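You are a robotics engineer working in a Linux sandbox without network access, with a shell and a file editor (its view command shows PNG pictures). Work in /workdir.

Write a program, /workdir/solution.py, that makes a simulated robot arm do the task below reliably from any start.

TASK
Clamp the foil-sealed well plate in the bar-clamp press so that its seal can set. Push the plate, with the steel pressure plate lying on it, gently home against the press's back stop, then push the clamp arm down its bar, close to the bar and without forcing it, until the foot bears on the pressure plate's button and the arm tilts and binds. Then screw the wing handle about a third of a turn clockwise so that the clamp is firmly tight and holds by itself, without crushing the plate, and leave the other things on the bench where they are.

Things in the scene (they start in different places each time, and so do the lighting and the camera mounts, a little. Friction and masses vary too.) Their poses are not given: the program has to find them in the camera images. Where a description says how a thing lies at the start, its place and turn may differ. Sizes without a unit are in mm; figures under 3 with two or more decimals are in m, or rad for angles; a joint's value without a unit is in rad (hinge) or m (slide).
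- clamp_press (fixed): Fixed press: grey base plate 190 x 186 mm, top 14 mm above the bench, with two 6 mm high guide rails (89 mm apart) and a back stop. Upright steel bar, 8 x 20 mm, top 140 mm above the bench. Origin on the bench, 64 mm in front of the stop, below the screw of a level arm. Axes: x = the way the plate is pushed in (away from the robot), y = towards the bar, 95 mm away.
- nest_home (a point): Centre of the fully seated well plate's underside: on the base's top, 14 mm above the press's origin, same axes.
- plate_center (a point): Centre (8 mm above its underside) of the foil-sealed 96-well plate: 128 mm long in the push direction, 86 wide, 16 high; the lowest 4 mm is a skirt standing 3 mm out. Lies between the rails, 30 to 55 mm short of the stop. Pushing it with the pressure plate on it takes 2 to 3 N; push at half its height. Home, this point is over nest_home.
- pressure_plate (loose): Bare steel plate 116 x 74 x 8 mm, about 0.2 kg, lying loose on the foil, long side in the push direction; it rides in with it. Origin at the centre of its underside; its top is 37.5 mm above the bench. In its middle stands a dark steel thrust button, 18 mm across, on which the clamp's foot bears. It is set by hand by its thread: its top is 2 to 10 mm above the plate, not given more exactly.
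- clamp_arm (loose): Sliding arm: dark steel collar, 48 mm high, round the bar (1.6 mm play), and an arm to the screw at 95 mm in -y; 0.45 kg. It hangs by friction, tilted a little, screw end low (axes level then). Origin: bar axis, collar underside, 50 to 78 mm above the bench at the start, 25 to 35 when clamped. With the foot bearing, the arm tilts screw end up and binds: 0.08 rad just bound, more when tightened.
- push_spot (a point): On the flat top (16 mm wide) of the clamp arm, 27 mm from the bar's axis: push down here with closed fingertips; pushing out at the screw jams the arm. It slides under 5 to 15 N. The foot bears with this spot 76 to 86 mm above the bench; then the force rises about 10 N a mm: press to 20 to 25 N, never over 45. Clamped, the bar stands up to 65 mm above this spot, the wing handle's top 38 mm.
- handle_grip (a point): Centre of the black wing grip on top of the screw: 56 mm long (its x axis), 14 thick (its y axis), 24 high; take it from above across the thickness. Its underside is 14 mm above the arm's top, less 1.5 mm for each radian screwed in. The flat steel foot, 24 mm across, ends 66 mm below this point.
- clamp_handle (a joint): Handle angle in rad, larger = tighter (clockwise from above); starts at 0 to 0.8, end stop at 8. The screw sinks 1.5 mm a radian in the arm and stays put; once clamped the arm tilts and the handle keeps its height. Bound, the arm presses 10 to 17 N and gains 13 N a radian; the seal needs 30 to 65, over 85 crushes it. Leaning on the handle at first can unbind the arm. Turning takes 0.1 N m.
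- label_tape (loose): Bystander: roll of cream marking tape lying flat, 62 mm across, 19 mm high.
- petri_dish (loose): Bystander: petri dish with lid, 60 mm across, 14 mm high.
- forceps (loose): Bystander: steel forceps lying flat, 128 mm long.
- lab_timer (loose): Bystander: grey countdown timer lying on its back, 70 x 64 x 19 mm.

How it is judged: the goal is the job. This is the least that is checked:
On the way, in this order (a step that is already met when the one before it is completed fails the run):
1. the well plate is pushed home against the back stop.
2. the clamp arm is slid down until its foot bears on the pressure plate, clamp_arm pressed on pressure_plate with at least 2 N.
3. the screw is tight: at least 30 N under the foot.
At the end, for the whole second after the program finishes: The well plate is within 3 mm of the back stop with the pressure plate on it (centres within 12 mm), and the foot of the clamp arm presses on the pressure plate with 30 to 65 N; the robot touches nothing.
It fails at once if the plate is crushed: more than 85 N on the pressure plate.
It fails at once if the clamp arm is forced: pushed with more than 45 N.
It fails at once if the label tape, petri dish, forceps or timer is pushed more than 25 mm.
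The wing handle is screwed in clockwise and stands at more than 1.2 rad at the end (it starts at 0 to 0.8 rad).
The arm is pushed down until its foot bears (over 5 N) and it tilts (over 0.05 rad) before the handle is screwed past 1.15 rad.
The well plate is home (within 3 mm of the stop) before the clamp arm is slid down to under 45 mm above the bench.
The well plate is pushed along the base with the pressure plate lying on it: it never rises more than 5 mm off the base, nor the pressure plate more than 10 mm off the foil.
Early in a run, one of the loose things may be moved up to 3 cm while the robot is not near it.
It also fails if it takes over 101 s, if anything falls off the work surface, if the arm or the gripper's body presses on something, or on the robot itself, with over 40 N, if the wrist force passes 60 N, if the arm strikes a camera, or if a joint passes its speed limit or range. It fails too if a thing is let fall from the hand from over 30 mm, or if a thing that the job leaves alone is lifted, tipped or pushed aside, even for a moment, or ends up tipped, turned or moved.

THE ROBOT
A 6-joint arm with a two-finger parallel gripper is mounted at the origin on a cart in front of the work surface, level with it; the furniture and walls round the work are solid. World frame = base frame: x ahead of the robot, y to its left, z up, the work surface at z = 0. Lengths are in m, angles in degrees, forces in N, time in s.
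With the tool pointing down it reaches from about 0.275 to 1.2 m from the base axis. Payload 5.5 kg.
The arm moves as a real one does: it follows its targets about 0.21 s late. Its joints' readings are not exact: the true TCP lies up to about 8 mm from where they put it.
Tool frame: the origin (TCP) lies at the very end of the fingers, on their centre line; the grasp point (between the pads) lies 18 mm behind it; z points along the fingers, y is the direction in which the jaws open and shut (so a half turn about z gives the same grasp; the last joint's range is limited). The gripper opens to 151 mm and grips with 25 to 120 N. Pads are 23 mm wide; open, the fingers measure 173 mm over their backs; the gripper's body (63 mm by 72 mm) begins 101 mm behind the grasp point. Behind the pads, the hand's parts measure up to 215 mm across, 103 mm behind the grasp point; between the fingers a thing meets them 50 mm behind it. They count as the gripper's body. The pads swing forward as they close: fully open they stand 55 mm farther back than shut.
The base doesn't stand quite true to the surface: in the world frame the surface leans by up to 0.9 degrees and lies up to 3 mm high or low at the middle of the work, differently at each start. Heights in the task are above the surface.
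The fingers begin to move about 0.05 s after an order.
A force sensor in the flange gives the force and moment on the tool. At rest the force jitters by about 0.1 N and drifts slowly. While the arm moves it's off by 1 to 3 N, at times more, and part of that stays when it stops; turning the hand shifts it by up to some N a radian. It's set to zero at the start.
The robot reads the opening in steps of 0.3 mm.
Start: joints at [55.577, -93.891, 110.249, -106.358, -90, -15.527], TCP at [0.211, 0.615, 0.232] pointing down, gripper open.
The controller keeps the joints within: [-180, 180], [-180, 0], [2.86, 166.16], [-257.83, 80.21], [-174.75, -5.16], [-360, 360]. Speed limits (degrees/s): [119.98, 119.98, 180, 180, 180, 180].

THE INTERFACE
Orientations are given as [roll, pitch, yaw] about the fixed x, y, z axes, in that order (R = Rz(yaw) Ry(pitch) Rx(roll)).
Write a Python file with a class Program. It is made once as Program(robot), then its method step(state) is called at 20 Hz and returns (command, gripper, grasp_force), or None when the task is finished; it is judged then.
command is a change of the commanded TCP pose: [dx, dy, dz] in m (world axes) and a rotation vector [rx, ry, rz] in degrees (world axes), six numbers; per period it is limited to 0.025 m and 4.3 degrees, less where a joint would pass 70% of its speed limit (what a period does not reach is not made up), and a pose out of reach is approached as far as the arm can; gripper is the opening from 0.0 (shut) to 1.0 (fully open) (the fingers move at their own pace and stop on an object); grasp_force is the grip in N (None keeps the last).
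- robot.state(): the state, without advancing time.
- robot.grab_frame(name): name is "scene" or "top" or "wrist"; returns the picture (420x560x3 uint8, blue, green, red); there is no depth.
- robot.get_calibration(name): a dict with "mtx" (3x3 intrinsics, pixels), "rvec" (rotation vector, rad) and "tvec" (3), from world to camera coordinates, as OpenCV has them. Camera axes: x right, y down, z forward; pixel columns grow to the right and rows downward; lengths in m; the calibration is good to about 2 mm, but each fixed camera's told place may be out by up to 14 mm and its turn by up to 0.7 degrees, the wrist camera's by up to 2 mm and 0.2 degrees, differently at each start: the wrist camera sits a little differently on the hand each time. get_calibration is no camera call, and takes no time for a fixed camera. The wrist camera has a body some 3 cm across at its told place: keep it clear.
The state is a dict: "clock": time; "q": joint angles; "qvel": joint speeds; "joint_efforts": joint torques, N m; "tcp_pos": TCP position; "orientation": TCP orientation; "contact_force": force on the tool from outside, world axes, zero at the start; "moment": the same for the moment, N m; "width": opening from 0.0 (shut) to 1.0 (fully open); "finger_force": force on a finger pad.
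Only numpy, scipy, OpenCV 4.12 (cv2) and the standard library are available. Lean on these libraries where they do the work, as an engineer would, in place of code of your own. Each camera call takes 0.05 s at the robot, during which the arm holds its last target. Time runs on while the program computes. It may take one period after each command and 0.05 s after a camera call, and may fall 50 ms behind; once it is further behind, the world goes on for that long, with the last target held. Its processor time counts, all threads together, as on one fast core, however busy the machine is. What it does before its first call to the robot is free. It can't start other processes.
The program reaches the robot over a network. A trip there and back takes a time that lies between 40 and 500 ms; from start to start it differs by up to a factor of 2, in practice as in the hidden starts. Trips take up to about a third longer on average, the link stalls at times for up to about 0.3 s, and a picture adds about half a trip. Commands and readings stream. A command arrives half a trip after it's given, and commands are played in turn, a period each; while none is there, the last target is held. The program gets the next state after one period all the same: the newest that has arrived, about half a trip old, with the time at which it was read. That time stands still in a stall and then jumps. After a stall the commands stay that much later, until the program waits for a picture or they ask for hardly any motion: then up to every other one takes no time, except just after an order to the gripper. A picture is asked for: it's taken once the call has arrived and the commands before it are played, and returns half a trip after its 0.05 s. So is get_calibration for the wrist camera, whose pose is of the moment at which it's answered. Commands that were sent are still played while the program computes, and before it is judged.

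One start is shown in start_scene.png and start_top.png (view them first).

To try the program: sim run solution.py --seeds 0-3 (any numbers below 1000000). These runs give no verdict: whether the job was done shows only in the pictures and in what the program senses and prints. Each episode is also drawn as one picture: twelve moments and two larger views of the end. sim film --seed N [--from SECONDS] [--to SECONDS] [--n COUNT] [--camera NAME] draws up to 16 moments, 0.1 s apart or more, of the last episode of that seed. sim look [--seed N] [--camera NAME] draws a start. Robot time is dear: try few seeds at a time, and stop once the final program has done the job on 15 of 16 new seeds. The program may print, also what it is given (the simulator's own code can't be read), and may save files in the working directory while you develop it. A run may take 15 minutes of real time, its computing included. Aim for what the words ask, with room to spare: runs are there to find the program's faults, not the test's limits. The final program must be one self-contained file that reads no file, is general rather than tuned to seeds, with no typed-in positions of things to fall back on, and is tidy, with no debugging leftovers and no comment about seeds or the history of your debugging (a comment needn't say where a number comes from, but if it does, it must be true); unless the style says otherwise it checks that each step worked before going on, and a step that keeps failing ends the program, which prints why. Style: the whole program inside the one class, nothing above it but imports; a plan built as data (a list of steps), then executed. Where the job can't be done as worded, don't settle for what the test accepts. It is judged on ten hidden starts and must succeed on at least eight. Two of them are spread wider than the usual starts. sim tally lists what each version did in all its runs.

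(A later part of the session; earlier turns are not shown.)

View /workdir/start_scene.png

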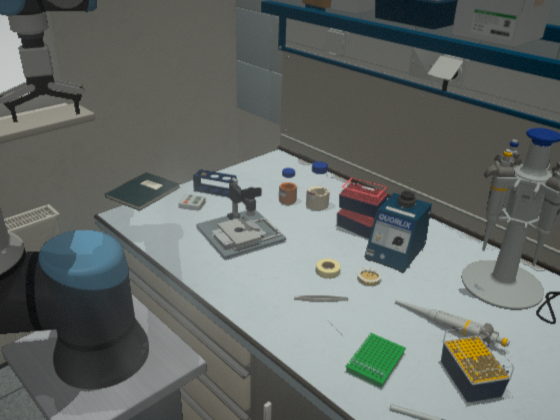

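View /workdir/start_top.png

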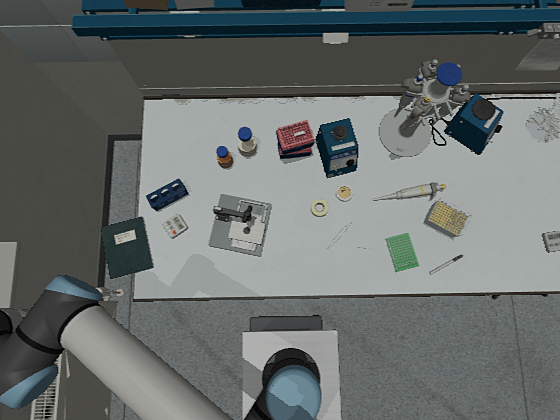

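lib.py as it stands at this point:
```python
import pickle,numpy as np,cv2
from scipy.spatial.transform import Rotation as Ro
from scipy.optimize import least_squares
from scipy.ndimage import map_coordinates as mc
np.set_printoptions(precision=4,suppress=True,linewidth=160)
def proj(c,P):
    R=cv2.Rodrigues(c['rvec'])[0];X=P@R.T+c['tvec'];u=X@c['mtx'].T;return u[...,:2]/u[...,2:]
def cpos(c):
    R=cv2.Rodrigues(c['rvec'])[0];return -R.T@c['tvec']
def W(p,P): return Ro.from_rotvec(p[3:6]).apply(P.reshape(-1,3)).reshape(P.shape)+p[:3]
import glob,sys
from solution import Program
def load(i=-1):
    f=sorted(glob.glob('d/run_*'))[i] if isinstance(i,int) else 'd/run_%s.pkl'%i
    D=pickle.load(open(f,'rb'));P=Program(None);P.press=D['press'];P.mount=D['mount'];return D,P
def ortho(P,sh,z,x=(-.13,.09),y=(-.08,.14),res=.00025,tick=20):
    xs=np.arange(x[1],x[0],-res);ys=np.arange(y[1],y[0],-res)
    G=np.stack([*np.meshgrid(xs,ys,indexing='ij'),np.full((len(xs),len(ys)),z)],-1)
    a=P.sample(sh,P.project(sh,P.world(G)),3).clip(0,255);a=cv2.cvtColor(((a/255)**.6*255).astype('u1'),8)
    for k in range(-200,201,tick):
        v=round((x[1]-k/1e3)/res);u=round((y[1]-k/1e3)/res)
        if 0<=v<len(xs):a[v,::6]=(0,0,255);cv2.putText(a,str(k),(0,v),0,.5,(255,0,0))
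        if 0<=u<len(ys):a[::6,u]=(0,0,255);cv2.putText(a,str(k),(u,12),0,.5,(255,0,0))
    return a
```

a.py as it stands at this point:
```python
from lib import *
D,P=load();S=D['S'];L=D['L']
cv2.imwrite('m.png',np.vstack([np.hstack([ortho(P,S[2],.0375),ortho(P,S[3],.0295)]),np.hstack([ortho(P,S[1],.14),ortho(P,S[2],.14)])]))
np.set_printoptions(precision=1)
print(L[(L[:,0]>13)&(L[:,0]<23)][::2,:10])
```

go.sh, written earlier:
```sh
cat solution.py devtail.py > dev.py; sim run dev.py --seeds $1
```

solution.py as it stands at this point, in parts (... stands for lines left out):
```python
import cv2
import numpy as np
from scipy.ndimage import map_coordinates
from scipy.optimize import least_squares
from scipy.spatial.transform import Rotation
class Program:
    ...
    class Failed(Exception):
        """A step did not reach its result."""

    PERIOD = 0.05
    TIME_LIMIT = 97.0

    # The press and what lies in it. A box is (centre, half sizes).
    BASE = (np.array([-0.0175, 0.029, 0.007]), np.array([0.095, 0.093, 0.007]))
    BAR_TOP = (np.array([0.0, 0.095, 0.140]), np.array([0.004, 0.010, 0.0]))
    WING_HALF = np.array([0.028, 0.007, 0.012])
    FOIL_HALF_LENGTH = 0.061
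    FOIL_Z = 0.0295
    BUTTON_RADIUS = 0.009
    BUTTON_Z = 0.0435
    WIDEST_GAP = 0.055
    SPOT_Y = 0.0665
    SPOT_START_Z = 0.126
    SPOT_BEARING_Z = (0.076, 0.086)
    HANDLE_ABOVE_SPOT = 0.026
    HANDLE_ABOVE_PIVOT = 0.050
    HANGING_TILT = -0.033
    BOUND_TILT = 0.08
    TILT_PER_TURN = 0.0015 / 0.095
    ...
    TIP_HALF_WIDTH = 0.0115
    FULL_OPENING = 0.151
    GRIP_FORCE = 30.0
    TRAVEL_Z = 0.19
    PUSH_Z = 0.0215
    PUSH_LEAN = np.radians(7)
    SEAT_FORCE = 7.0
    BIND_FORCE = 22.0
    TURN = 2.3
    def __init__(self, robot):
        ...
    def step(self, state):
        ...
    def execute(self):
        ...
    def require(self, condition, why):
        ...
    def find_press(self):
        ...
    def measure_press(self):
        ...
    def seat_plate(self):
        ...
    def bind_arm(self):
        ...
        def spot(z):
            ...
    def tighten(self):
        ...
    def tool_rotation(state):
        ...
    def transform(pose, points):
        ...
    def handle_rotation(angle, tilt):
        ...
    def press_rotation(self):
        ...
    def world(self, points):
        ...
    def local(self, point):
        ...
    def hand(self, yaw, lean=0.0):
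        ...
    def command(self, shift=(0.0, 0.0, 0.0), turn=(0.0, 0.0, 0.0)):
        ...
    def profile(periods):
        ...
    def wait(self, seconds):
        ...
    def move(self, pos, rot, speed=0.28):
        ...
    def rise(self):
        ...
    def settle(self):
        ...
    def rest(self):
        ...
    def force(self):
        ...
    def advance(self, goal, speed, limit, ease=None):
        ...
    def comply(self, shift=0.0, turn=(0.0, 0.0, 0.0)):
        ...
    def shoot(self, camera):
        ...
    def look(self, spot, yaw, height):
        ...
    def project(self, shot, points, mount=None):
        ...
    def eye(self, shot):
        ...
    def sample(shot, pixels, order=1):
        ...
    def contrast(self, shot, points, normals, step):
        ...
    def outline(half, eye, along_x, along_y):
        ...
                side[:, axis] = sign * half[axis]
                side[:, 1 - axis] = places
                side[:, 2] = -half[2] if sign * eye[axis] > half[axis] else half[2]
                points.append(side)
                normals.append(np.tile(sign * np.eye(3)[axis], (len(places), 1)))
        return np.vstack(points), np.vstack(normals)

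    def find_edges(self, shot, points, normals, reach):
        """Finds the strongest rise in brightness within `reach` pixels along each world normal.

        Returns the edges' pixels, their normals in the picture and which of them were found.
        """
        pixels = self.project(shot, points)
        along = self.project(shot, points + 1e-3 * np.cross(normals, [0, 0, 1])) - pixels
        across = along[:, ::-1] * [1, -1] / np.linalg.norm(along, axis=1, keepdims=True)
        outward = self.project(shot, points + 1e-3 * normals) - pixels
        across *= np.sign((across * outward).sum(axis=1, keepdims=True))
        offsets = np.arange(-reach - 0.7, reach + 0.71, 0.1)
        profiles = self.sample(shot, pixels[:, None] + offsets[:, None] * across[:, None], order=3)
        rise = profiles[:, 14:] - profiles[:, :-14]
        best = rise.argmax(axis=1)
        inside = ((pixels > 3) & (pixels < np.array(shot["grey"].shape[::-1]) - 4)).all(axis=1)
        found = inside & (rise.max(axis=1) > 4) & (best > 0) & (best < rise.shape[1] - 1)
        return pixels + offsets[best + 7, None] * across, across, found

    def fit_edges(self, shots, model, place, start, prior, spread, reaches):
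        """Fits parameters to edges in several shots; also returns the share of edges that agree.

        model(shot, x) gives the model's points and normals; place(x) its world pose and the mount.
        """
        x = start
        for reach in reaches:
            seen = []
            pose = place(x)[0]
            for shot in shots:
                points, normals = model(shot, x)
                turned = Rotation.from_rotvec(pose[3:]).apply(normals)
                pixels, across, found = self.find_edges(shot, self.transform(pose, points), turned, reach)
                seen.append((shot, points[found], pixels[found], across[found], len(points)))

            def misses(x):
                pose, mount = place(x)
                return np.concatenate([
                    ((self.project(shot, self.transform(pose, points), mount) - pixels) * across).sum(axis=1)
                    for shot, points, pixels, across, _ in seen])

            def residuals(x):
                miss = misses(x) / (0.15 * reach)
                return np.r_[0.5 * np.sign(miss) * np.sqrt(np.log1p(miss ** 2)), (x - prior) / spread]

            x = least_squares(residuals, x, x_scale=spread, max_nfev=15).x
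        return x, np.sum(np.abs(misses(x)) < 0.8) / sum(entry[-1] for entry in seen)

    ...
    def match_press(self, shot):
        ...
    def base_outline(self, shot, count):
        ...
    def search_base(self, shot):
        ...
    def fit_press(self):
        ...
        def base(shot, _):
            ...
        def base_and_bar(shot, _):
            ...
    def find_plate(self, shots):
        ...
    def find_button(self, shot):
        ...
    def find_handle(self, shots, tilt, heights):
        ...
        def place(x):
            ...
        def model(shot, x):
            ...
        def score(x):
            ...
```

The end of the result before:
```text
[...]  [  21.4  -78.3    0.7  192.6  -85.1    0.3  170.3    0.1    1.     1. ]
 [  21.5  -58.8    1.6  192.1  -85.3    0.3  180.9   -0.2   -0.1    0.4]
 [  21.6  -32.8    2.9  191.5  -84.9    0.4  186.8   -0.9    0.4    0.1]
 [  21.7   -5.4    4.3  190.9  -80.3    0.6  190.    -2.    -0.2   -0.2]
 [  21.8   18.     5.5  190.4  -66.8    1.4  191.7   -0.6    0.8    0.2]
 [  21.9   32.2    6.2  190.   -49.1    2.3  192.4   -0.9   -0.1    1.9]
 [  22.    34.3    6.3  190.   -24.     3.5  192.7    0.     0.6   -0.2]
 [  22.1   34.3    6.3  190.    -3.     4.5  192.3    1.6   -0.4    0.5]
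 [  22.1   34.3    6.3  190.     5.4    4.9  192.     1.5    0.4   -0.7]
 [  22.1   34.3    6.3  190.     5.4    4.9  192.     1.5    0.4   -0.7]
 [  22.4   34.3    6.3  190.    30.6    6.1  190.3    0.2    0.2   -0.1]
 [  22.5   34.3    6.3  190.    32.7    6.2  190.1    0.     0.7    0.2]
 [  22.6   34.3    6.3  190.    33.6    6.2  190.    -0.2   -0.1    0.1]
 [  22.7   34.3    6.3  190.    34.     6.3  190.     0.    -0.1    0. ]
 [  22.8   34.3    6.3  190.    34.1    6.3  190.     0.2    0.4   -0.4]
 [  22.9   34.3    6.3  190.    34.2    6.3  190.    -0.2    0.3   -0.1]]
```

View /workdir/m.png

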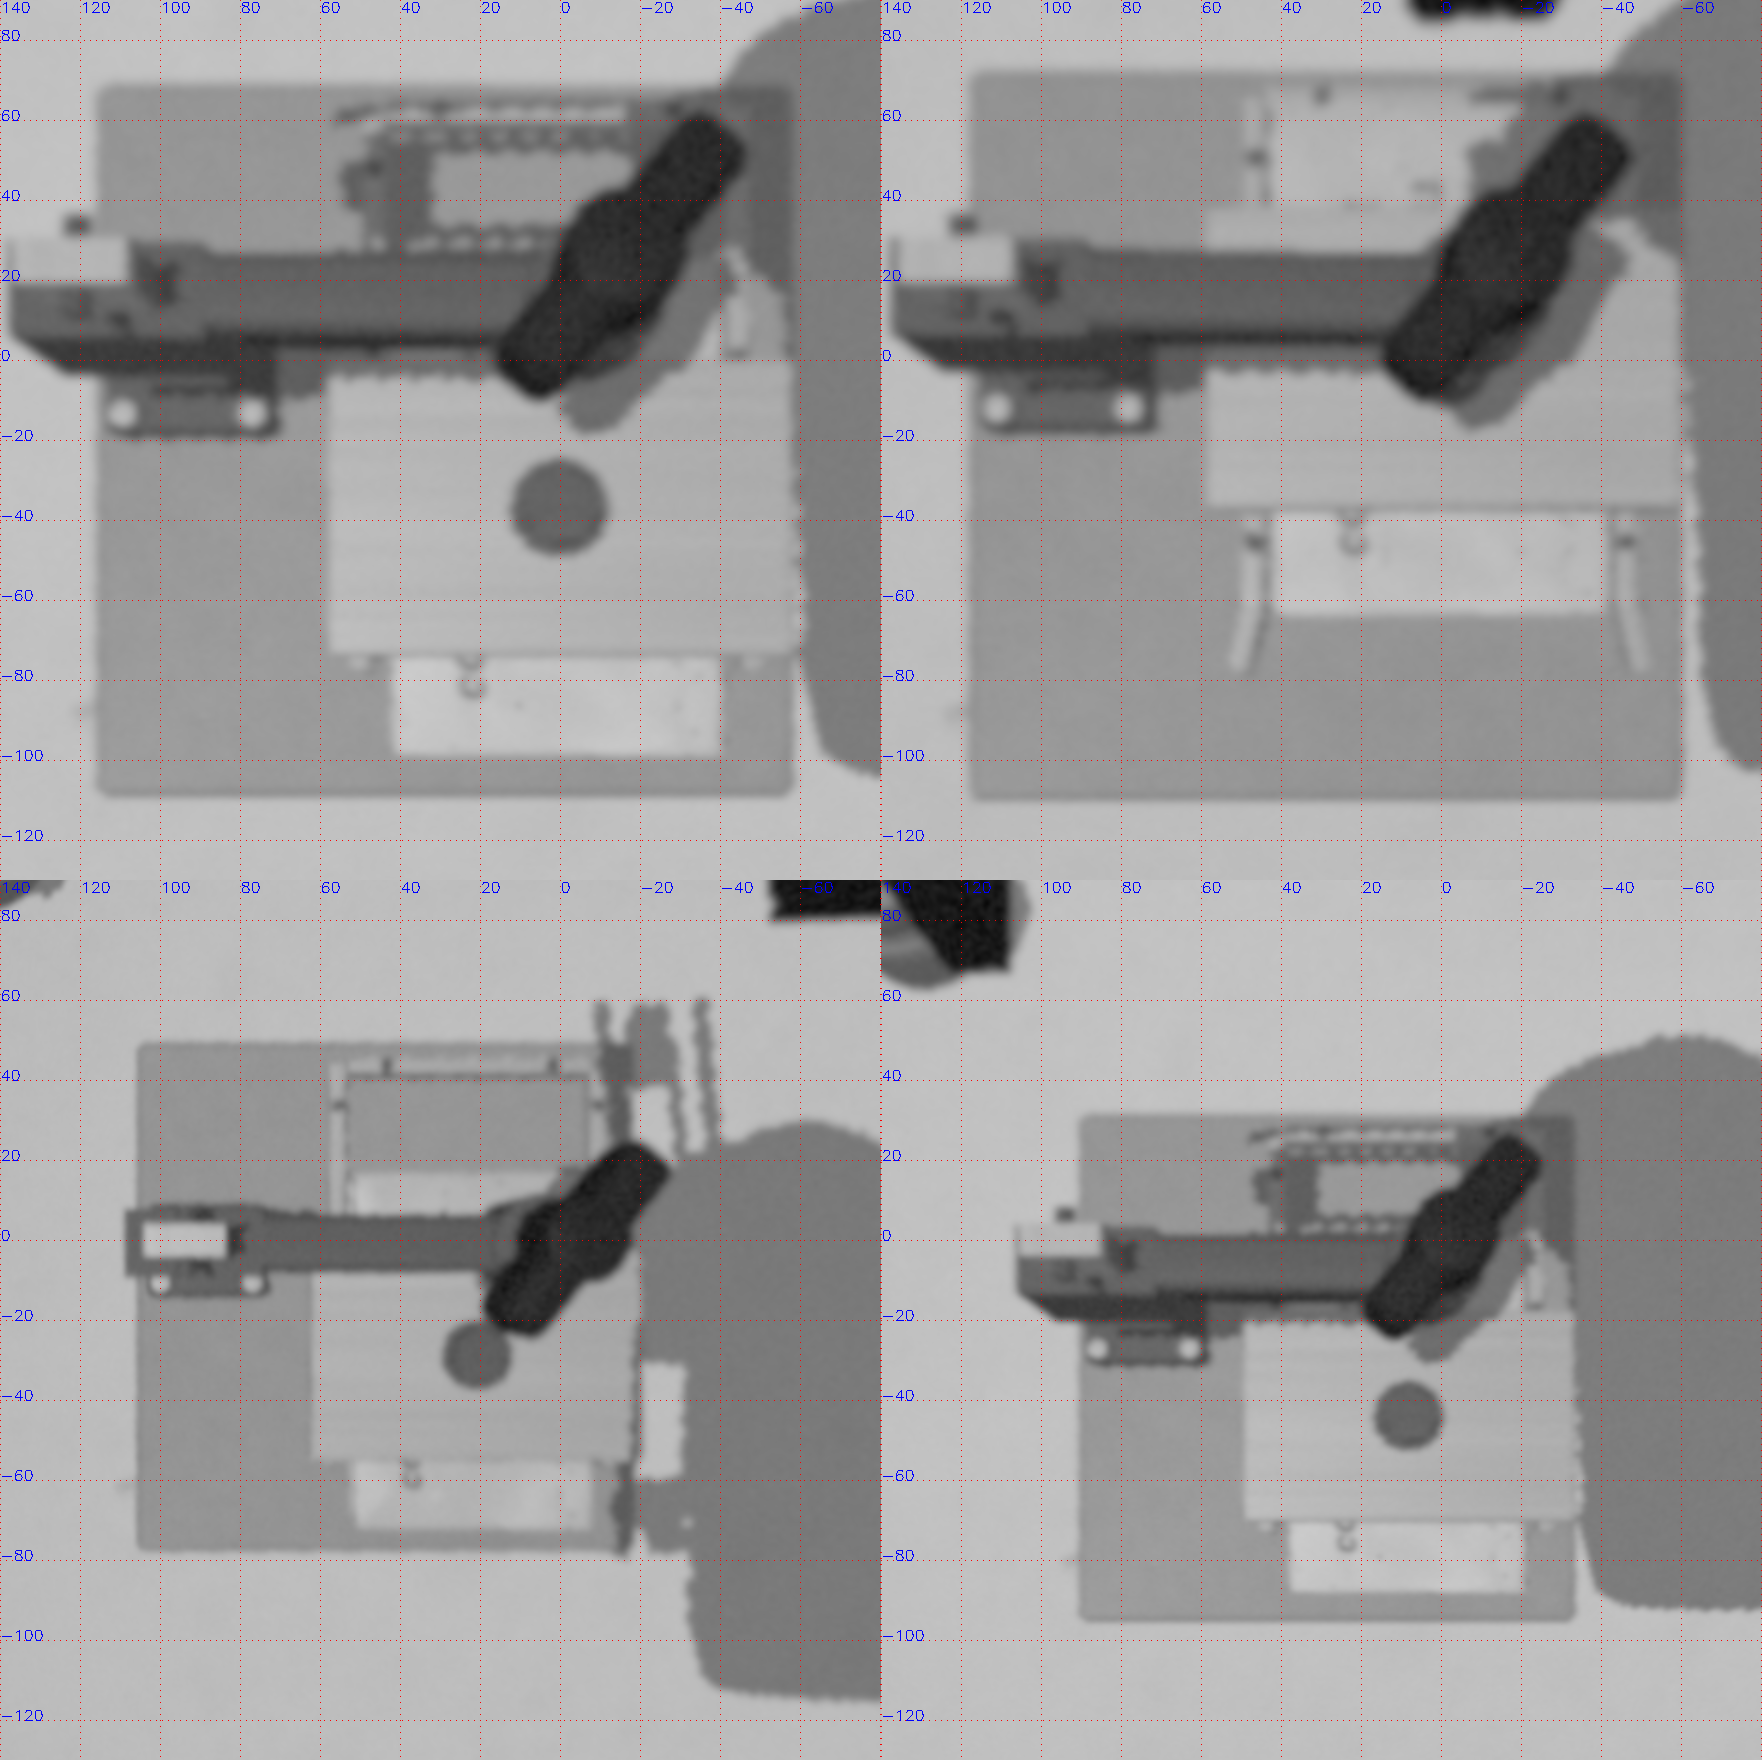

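```bash
cd /workdir; cat > a.py <<'E'
from lib import *
D,P=load();S=D['S'];L=D['L']
def m(a,b): return L[(L[:,0]>a)&(L[:,0]<b)].mean(0)
z=m(13.6,14.8);R=Ro.from_euler('xyz',[np.pi,np.radians(7),np.pi])
for a in ((16.8,18.8),(19.45,19.72)):
    d=m(*a)-z;print(d[7:10],R.inv().apply(d[7:10]),d[10:13])
np.set_printoptions(precision=1)
print(L[(L[:,0]>27)&(L[:,0]<36)][::4,:10])
print(P.eye(S[1]),P.eye(S[2]))
E
python3 a.py; sim film --seed 0 --from 14 --to 20 --n 4 --camera wrist
```

```text
[-3.048  -0.1058  2.192 ] [ 2.7581 -0.1058 -2.5471] [ 0.0059  1.0367 -0.0057]
[-12.2972  -0.3434   9.4336] [ 11.0559  -0.3434 -10.8619] [ 0.115   4.2776 -0.0178]
[[  27.1 -116.5   -0.    42.  -116.5   -0.    47.4    0.2    0.2   -0.1]
 [  27.3 -116.5   -0.    38.  -116.5    0.    45.9    0.2    0.6   -0.3]
 [  27.5 -116.5   -0.    34.  -116.5    0.    43.5    0.2    0.6    0.4]
 [  27.7 -116.5   -0.    30.  -116.5    0.    40.    -0.1    0.3    0. ]
 [  27.9 -116.5   -0.    26.  -116.5    0.    36.3   -0.1    0.     0.1]
 [  28.1 -116.5   -0.    22.  -116.5    0.    32.5   -0.2    0.4    0.4]
 [  28.3 -116.5   -0.    21.5 -116.5    0.    28.2    0.     0.6    0.3]
 [  28.4 -116.5   -0.    21.5 -116.5    0.    26.5   -0.4    0.3    0.7]
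 [  28.7 -116.5   -0.    21.5 -116.5   -0.    22.1    0.2    0.7   -0.1]
 [  28.9 -114.7   -0.    21.5 -116.5   -0.    21.6    0.1    0.4    0.1]
 [  29.1 -111.1   -0.    21.5 -116.4   -0.    21.5   -0.     0.5    0.3]
 [  29.3 -107.5   -0.    21.5 -114.3    0.    21.5    0.     0.4    0.4]
 [  29.5 -103.9   -0.    21.5 -111.     0.    21.5   -0.6    0.9   -0.6]
 [  29.7 -100.3   -0.    21.5 -107.6    0.    21.5   -0.2    0.6   -0.4]
 [  29.9  -96.7   -0.    21.5 -104.1    0.    21.5   -0.1    0.8   -0.4]
 [  30.1  -93.1   -0.    21.5 -100.5    0.    21.5   -0.4    0.4    0.4]
 [  30.3  -90.4   -0.    21.5  -96.7    0.    21.5   -0.1    0.2    0.1]
 [  30.5  -86.8   -0.    21.5  -94.2    0.    21.5    0.1    0.1    0.3]
 [  30.7  -83.2   -0.    21.5  -91.4    0.    21.5   -0.5    0.4    0.1]
 [  30.9  -79.6    0.    21.5  -87.8    0.    21.5   -0.3    0.1    0.4]
 [  31.1  -78.3   -0.    21.5  -84.4    0.    21.5   -0.2    0.1    0.1]
 [  31.3  -77.9   -0.    21.5  -80.7    0.    21.5    0.1    0.4    0.2]
 [  31.5  -77.5   -0.    21.5  -78.7   -0.    21.5    0.1    0.4    0.1]
 [  31.7  -77.1   -0.    21.5  -77.9    0.    21.5   -0.2    0.3   -0. ]
 [  31.8  -76.8   -0.    21.5  -77.7    0.    21.5    0.1    0.4    0.2]
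 [  32.1  -76.5   -0.    21.5  -77.2    0.    21.5   -0.1    0.4    0.1]
 [  32.3  -76.1   -0.    21.5  -76.8    0.    21.5   -0.1    0.3    0.1]
 [  32.5  -75.7   -0.    21.5  -76.4    0.    21.5   -0.     0.4   -0.1]
 [  32.7  -75.3   -0.    21.5  -76.1    0.    21.5   -0.2    0.2    0.2]
 [  32.9  -74.9   -0.    21.5  -75.7    0.    21.5   -0.3   -0.     0.4]
 [  33.1  -74.5   -0.    21.5  -75.3    0.    21.5   -0.1    0.4    0.1]
 [  33.3  -74.1   -0.    21.5  -74.9    0.    21.5   -0.     0.4    0.3]
 [  33.5  -73.7   -0.    21.5  -74.5    0.    21.5   -0.6    0.2    0.5]
 [  33.7  -73.3   -0.    21.5  -74.3    0.    21.4   -4.1    0.4    3. ]
 [  33.9  -73.    -0.    21.5  -74.1    0.    21.3   -8.    -0.1    6.3]
 [  34.1  -73.    -0.    21.5  -74.     0.    21.1  -11.4   -0.2    9.1]
 [  34.3  -73.3   -0.    21.5  -74.     0.    21.   -12.6   -0.1    9.6]
 [  34.5  -79.    -0.    21.5  -73.9    0.    21.   -12.6   -0.3    9.8]
 [  34.7  -84.7   -0.    21.5  -74.9    0.    21.4    0.4    0.5    0.5]
 [  34.9  -85.     0.    27.8  -80.1    0.    21.5    0.2    0.6   -0.4]
 [  35.1  -85.2    0.1   52.1  -83.8   -0.    22.3    0.6    0.1   -0.8]
 [  35.3  -85.4    0.1   87.5  -84.9    0.    33.3    0.2    0.1   -0.5]
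 [  35.5  -85.6    0.2  126.7  -84.9    0.1   57.1    0.4   -0.3    0.2]
 [  35.7  -85.8    0.2  162.2  -84.6    0.2   91.6   -0.     0.9   -0.5]
 [  35.9  -85.9    0.3  186.4  -84.7    0.3  127.7   -0.1    0.2    0.5]]
[0.6 0.1 0.4] [0.5 0.1 0.4]
picture: /workdir/pics/part_0_0.png
```

View /workdir/pics/part_0_0.png

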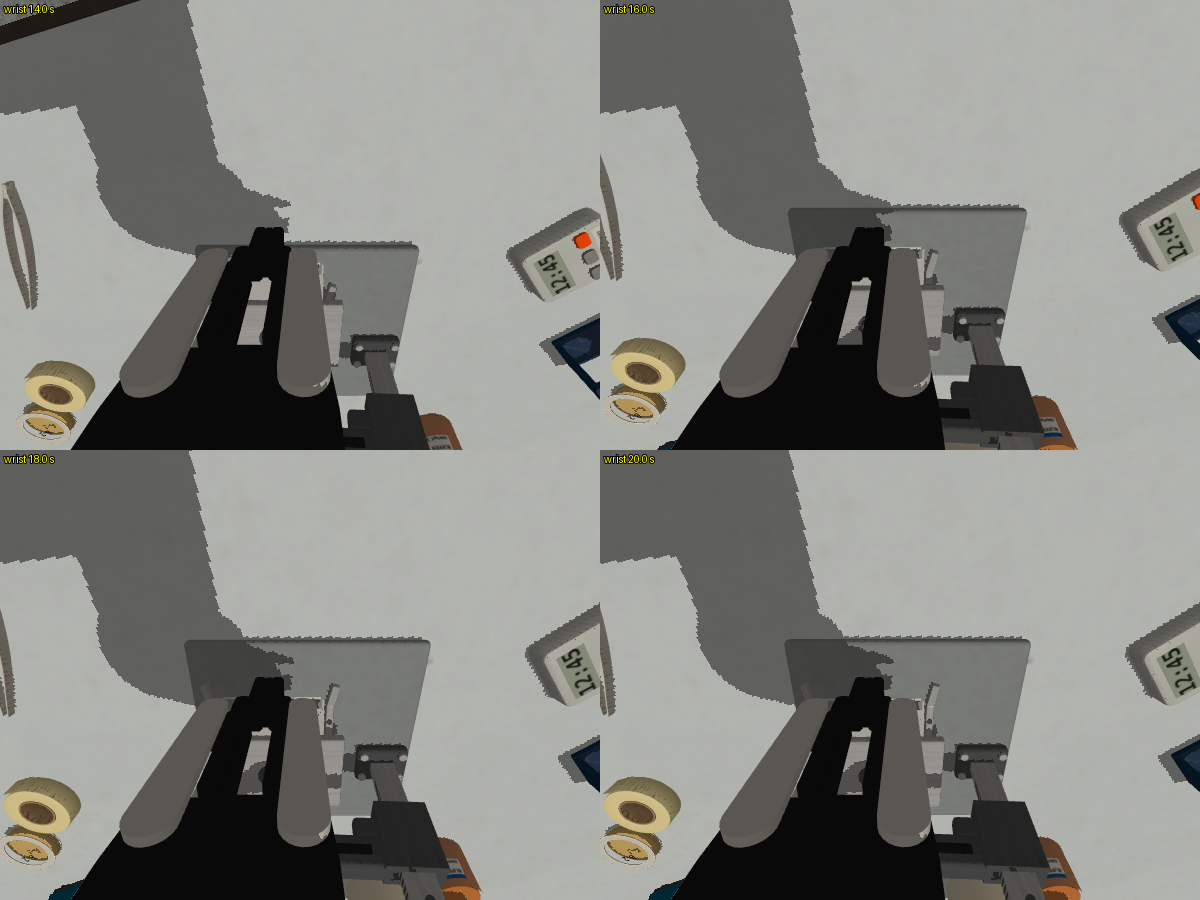

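```bash
cd /workdir; sed -i 's/FOIL_HALF_LENGTH = 0.061/FOIL_HALF_LENGTH = 0.063/;s/BUTTON_RADIUS = 0.009/BUTTON_RADIUS = 0.012/;s/BUTTON_Z = 0.0435/BUTTON_Z = 0.0385/' solution.py
cat >> lib.py <<'E'
def spy(P):
    calls=[];f=P.find_edges
    def g(sh,p,n,r):
        o=f(sh,p,n,r);calls.append((sh,P.project(sh,p),*o));return o
    P.find_edges=g;return calls
def draw(call,half=None,k=None):
    sh,u,m,a,ok=call;c=((u.min(0)+u.max(0))/2).astype(int);half=half or int(np.ptp(u,axis=0).max()/2+10);k=880/(2*half)
    M=np.array([[k,0,440-k*c[0]],[0,k,440-k*c[1]]]);im=cv2.warpAffine(sh['grey'],M,(880,880),flags=cv2.INTER_CUBIC).clip(0,255)
    im=cv2.cvtColor(((im/255)**.5*255).astype('u1'),8)
    for p,q,o in zip(u,m,ok):
        cv2.circle(im,tuple((M@[*p,1]).astype(int)),2,(0,0,255),-1)
        if o:cv2.circle(im,tuple((M@[*q,1]).astype(int)),2,(0,255,0),-1)
    return im
E
cat > a.py <<'E'
from lib import *
D,P=load();S=D['S'];L=D['L'];C=spy(P);P.shots=S[1:3]
P.fit_press();a=[draw(c) for c in C[-2:]]
for c in C[-2:]:
    e=((c[2]-c[1])*c[3]).sum(1);i=np.cumsum([0,30,30,30,30,10,10,6,6]) if 0 else np.cumsum([0,30,30,30,30,6,6,10,10])
    print([(round(float(np.median(e[x:y])),2),int(c[4][x:y].sum())) for x,y in zip(i,i[1:])])
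print(P.find_handle(P.shots,-.033,(.12,.165)));b=[draw(c) for c in C[-2:]]
print(P.find_plate(P.shots),P.find_button(S[2]),P.find_plate(S[3:4]))
cv2.imwrite('m.png',np.vstack([np.hstack(a),np.hstack(b)]))
E
python3 a.py
```

View /workdir/m.png

```text
[(-0.3, 27), (0.1, 11), (0.3, 30), (-0.3, 30), (0.4, 6), (-1.25, 6), (-0.75, 10), (0.1, 10)]
[(0.2, 24), (-0.3, 16), (0.3, 30), (-0.3, 30), (-0.45, 6), (0.65, 6), (-0.55, 7), (0.4, 10)]
[-0.0002 -0.002   0.1357  0.6888]
-0.036999999999999963 [-0.037  0.   ] 6.938893903907228e-17
```

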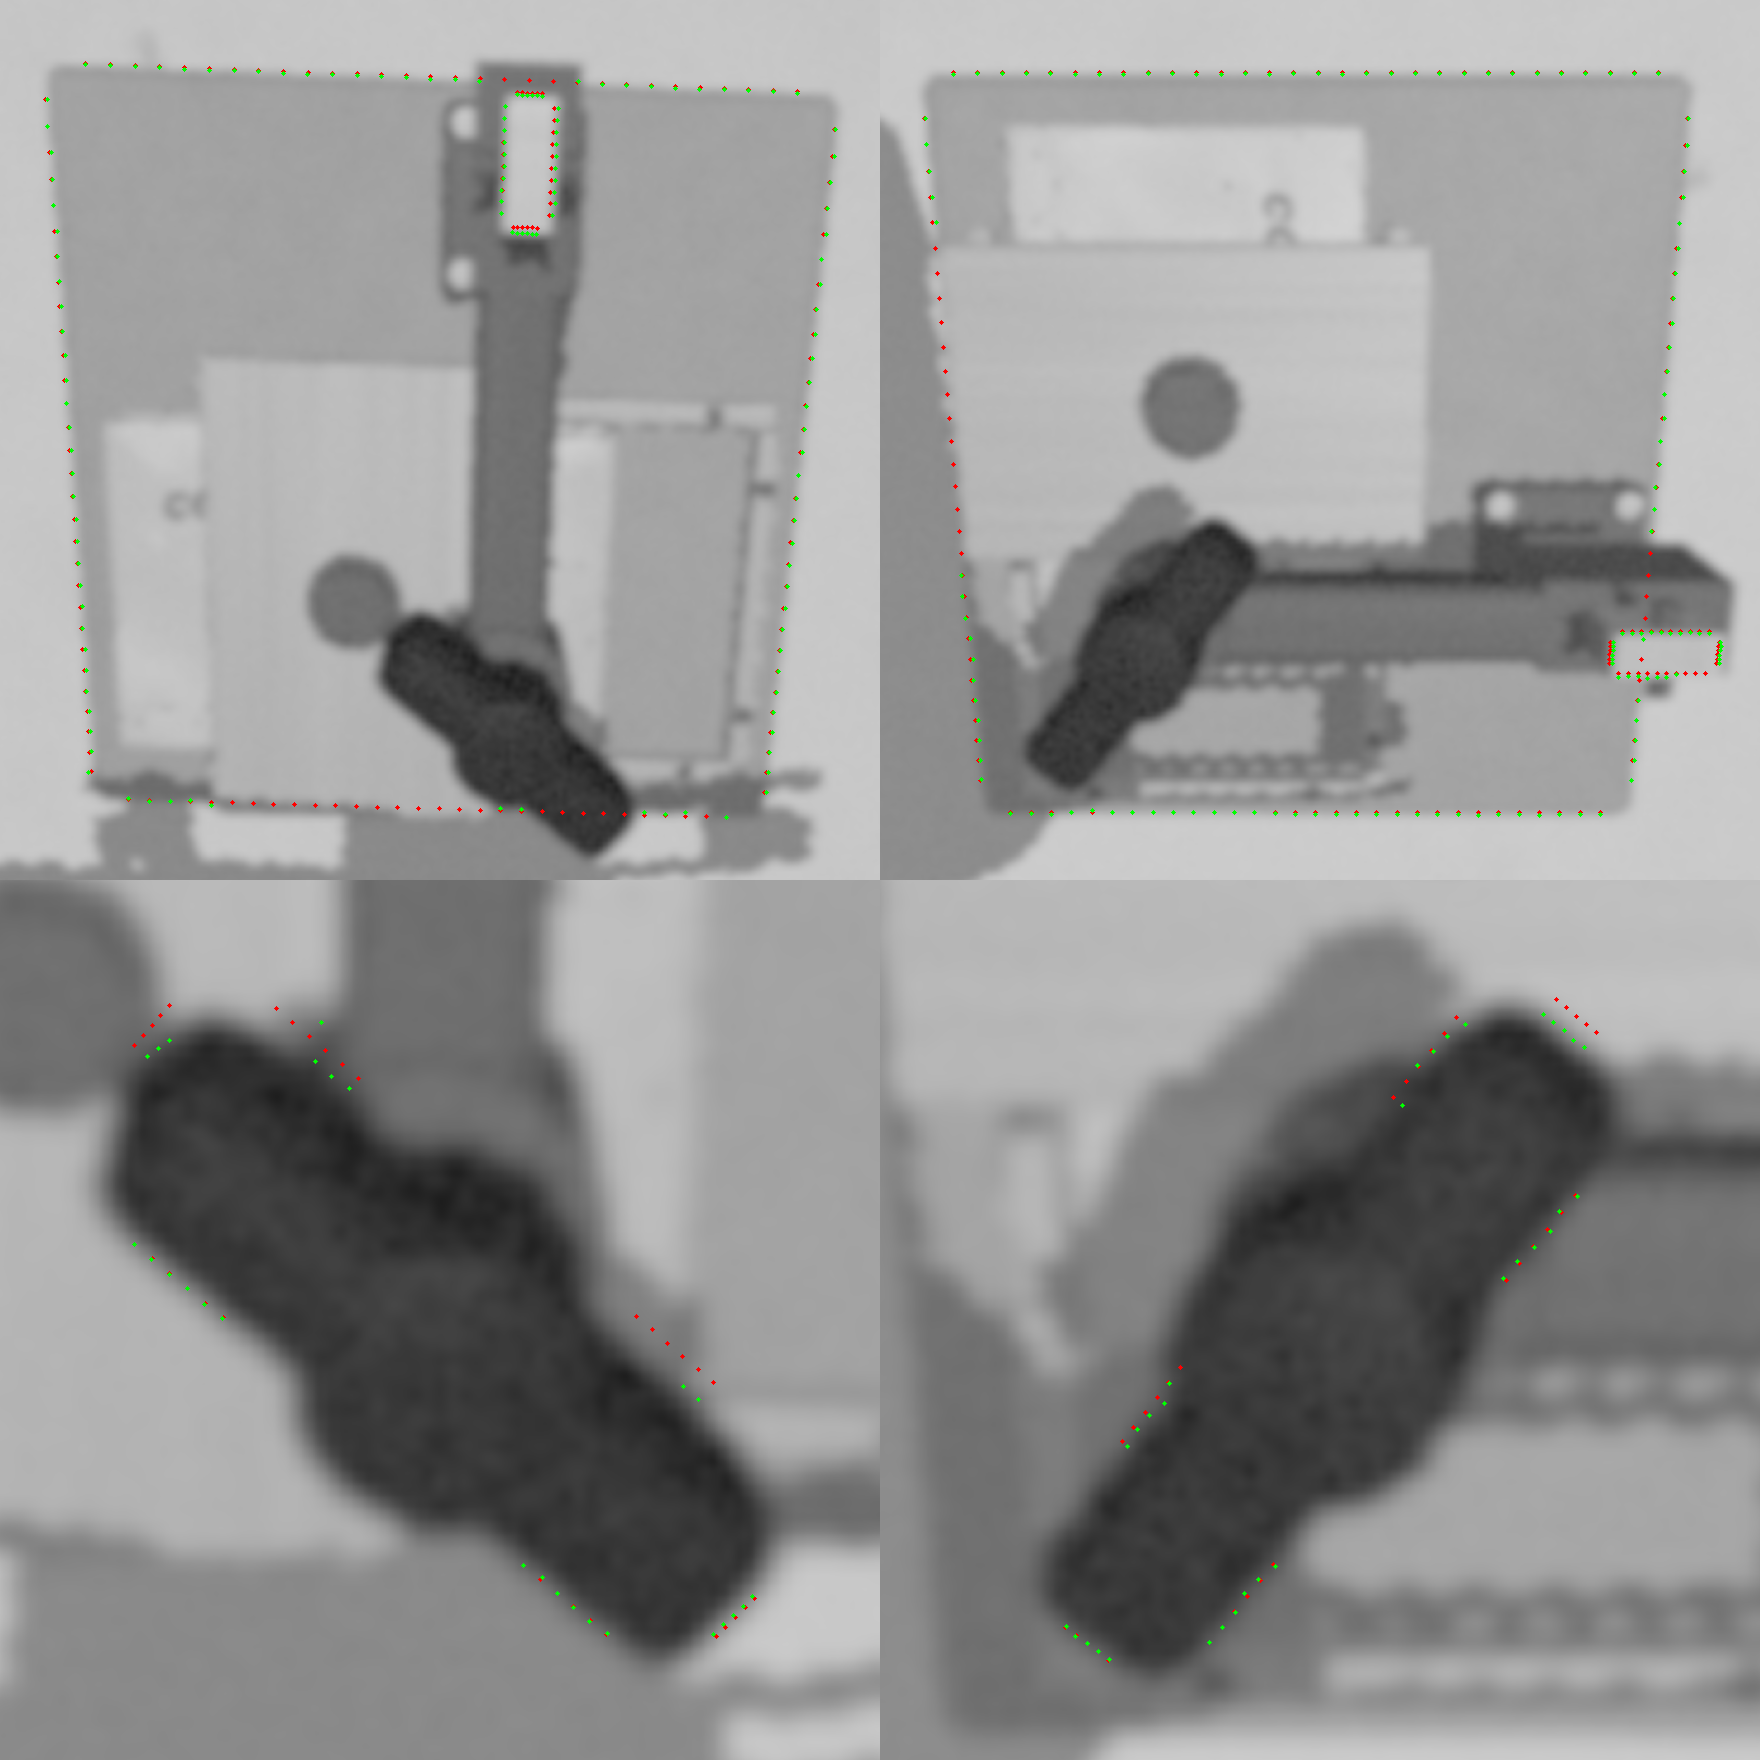

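```bash
cd /workdir; python3 - <<'E'
s=open('solution.py').read()
a=s.index("            def residuals(x):");b=s.index("        return x, np.sum(np.abs(misses")
s=s[:a]+'''            for _ in range(3):
                weights = 1 / np.hypot(0.2 * reach, misses(x)) / 2
                x = least_squares(lambda x: np.r_[weights * misses(x), (x - prior) / spread], x,
                                  x_scale=spread, max_nfev=2).x
'''+s[b:]
s=s.replace("-0.0175, 0.029","-0.017, 0.029")
open('solution.py','w').write(s)
E
cat > a.py <<'E'
from lib import *
import time
o,l=pickle.load(open('d/ex0.pkl','rb'))
D,P=load();S=D['S'];L=D['L'];C=spy(P)
class Rb:
    def grab_frame(s,n): return s.im
    def get_calibration(s,n): return s.c
r=Rb();P.robot=r
def shot(im,c): r.im=im;r.c=c;return P.shoot('x')
X={i:shot(o[i][1],o[i][2]) for i in (1,5,9,12,2,4,7,8)}
for sh in (S[1:3],S[1:4],[X[1],X[5]],[X[1],X[5],X[9]]):
    P.shots=sh;t=time.time();P.fit_press();print(P.press*1e3,P.mount*1e3,time.time()-t)
    for c in C[-len(sh):]:
        e=((c[2]-c[1])*c[3]).sum(1);i=np.cumsum([0,30,30,30,30,6,6,10,10])
        print('  ',[(round(float(np.median(e[x:y])),2),int(c[4][x:y].sum())) for x,y in zip(i,i[1:])])
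fe=P.fit_edges
def f(*a):
    x,s=fe(*a);print('   share',round(s,2),end=' ');return x,s
P.fit_edges=f
for h in ((28,7,12),(28,7,10),(28,7,8),(27.5,7,9),(28,7,7)):
    P.WING_HALF=np.array(h)/1e3;print(h)
    for sh in (S[1:3],[X[1],X[5],X[9]],[X[2],X[4],X[7],X[8]]):
        try:print(P.find_handle(sh,-.033,(.12,.165))*1e3)
        except Exception as e:print(e)
E
python3 a.py
```

```text
[ 551.5785   76.1999   -3.1161    3.0067    8.7675 -243.6461] [ 0.2602  1.4915  0.6008 -0.2028 -0.1407 -0.1133] 0.23731613159179688
   [(-0.3, 27), (0.05, 11), (0.25, 30), (-0.35, 30), (0.35, 6), (-1.15, 6), (-0.8, 10), (0.1, 10)]
   [(0.2, 24), (-0.4, 16), (0.3, 30), (-0.3, 30), (-0.45, 6), (0.65, 6), (-0.6, 7), (0.4, 10)]
[ 551.6715   76.2333   -3.1223    3.312     8.7578 -243.7459] [ 0.2624  1.3954  0.5526 -0.6237 -0.3159 -0.2902] 0.315840482711792
   [(0.0, 27), (-0.1, 11), (-0.1, 30), (0.0, 30), (-0.1, 6), (-0.75, 6), (-0.3, 10), (-0.4, 10)]
   [(-0.1, 23), (0.0, 17), (0.1, 30), (0.1, 30), (0.0, 6), (0.2, 6), (-0.1, 6), (-0.1, 10)]
   [(-0.1, 24), (0.1, 21), (0.2, 30), (-0.2, 30), (-0.05, 6), (-0.1, 6), (-0.45, 6), (0.1, 10)]
[ 551.7289   76.1628   -3.0896    2.8218    7.4827 -243.6186] [ 0.3532  1.3371  0.5443 -0.6476 -0.6751 -0.2872] 0.20447731018066406
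   [(0.1, 26), (-0.25, 5), (-0.1, 30), (0.0, 30), (-0.2, 6), (-0.7, 6), (-0.5, 10), (-0.2, 10)]
   [(0.0, 25), (0.1, 20), (0.0, 29), (0.0, 30), (-0.3, 6), (0.0, 6), (0.0, 10), (-0.1, 10)]
[ 551.807    76.0654   -2.8881    2.2424    6.4491 -243.5148] [ 0.5257  1.5455  0.6204  0.1304 -1.156  -0.4825] 0.292147159576416
   [(0.1, 26), (-0.25, 5), (-0.15, 30), (0.0, 30), (-0.15, 6), (-0.8, 6), (-0.5, 10), (-0.15, 10)]
   [(0.1, 25), (-0.05, 20), (-0.1, 29), (0.1, 30), (-0.25, 6), (0.0, 6), (-0.1, 10), (0.0, 10)]
   [(-0.05, 26), (0.2, 27), (0.05, 29), (-0.1, 27), (-0.55, 0), (0.15, 6), (-0.1, 10), (-0.4, 10)]
(28, 7, 12)
   share 0.62 [  0.0957  -2.0963 135.1777 689.786 ]
   share 0.78 [  0.089   -2.3996 134.2023 690.6849]
   share 0.43 the handle's outline does not fit the pictures
(28, 7, 10)
   share 0.82 [  0.3176  -2.417  137.0964 689.4779]
   share 0.87 [  0.1224  -2.4938 136.4436 691.2129]
   share 0.51 [ -0.7078  -2.8218 139.1673 696.0197]
(28, 7, 8)
   share 0.97 [  0.1043  -2.2413 139.1567 690.3363]
   share 0.96 [  0.0544  -2.45   138.5396 690.7016]
   share 0.8 [ -0.8136  -2.2208 140.3272 691.4054]
(27.5, 7, 9)
   share 0.9 [  0.157   -2.1926 138.8621 691.0722]
   share 0.91 [ -0.0238  -2.2956 138.5897 691.4218]
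   share 0.81 [ -0.8404  -2.0694 140.0127 689.2548]
(28, 7, 7)
   share 0.93 [  0.0047  -2.1413 140.309  689.1498]
   share 0.97 [  0.0334  -2.3933 139.4762 690.2122]
   share 0.65 [ -0.8104  -2.4235 141.2154 691.7822]
```

```bash
cd /workdir; python3 - <<'E'
s=open('solution.py').read()
s=s.replace("WING_HALF = np.array([0.028, 0.007, 0.012])","WING_HALF = np.array([0.028, 0.007, 0.008])  # the silhouette ends where the rounded edges begin")
s=s.replace("def find_edges(self, shot, points, normals, reach):","def find_edges(self, shot, mount, points, normals, reach):")
s=s.replace("pixels = self.project(shot, points)\n","pixels = self.project(shot, points, mount)\n")
s=s.replace("np.cross(normals, [0, 0, 1])) - pixels","np.cross(normals, [0, 0, 1]), mount) - pixels")
s=s.replace("points + 1e-3 * normals) - pixels","points + 1e-3 * normals, mount) - pixels")
s=s.replace("            pose = place(x)[0]\n            for shot","            pose, mount = place(x)\n            for shot")
s=s.replace("self.find_edges(shot, self.transform","self.find_edges(shot, mount, self.transform")
open('solution.py','w').write(s)
s=open('lib.py').read()
s=s.replace("def g(sh,p,n,r):","def g(sh,m,p,n,r):").replace("o=f(sh,p,n,r);calls.append((sh,P.project(sh,p),*o))","o=f(sh,m,p,n,r);calls.append((sh,P.project(sh,p,m),*o))")
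open('lib.py','w').write(s)
E
sh go.sh 0
```

```text
seed 0: ran (69.39 s, 1.02 s of it while the program computed)
  peaks (forces smoothed over 0.04 s; joint_speed as a share of its limit): {'wrist_N': 29.61, 'joint_speed': 0.4}
  printed:
    Press near [0.562 0.076], match 0.72.
       fit 5.0917 [551.4, 74.5, -3.0, 1.0, 1.3, -243.2, 0.0, -0.0, 0.0, 0.1, -0.1, -0.0] 0.79
       fit 5.0917 [551.6, 74.4, -3.3, 3.4, 7.6, -243.6, 0.0, -0.0, 0.0, 0.2, -0.5, -0.2] 0.86
       fit 8.3667 [551.6, 76.2, -3.4, 3.9, 3.3, -243.1, 0.1, 1.1, 0.4, -1.1, 0.1, 0.0] 0.82
       fit 8.3667 [551.6, 76.2, -3.3, 3.1, 9.4, -243.2, 0.2, 1.5, 0.6, -0.1, -0.0, -0.1] 0.85
       fit 8.3667 [-0.1, -2.3, 139.4, 692.5] 0.94
    Plate 36.5 mm from home, button at [-37.   0.] mm, handle at [-1.000e-01 -2.300e+00  1.394e+02] mm and 0.69 rad.
    Plate stopped with 12.8 N, -1.3 mm from home by touch and -0.3 mm by sight.
    Arm pressed with 27.3 N, push spot at 81.9 mm.
       fit 44.675 [551.7, 76.4, -3.4, 4.8, 5.8, -243.8, -0.1, 1.1, 0.5, -1.1, 0.3, -0.9] 0.8
       fit 44.675 [551.7, 76.4, -3.3, 3.2, 9.3, -245.0, -0.0, 1.4, 0.7, -0.2, 0.6, -2.1] 0.76
       fit 44.675 [1.1, 1.8, 109.0, 686.5] 0.79
    Handle at [  1.1   1.8 109. ] mm and 0.69 rad.
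    Grip 18.6 mm.
       fit 67.6333 [1.2, 3.0, 107.8, -231.8] 1.0
    Handle at [  1.2   3.  107.8] mm and -0.23 rad.
    Done after 67.6 s.
    log 1799219695901
seed 0 drawn, picture: /workdir/pics/film_4_0.png
1 run
```

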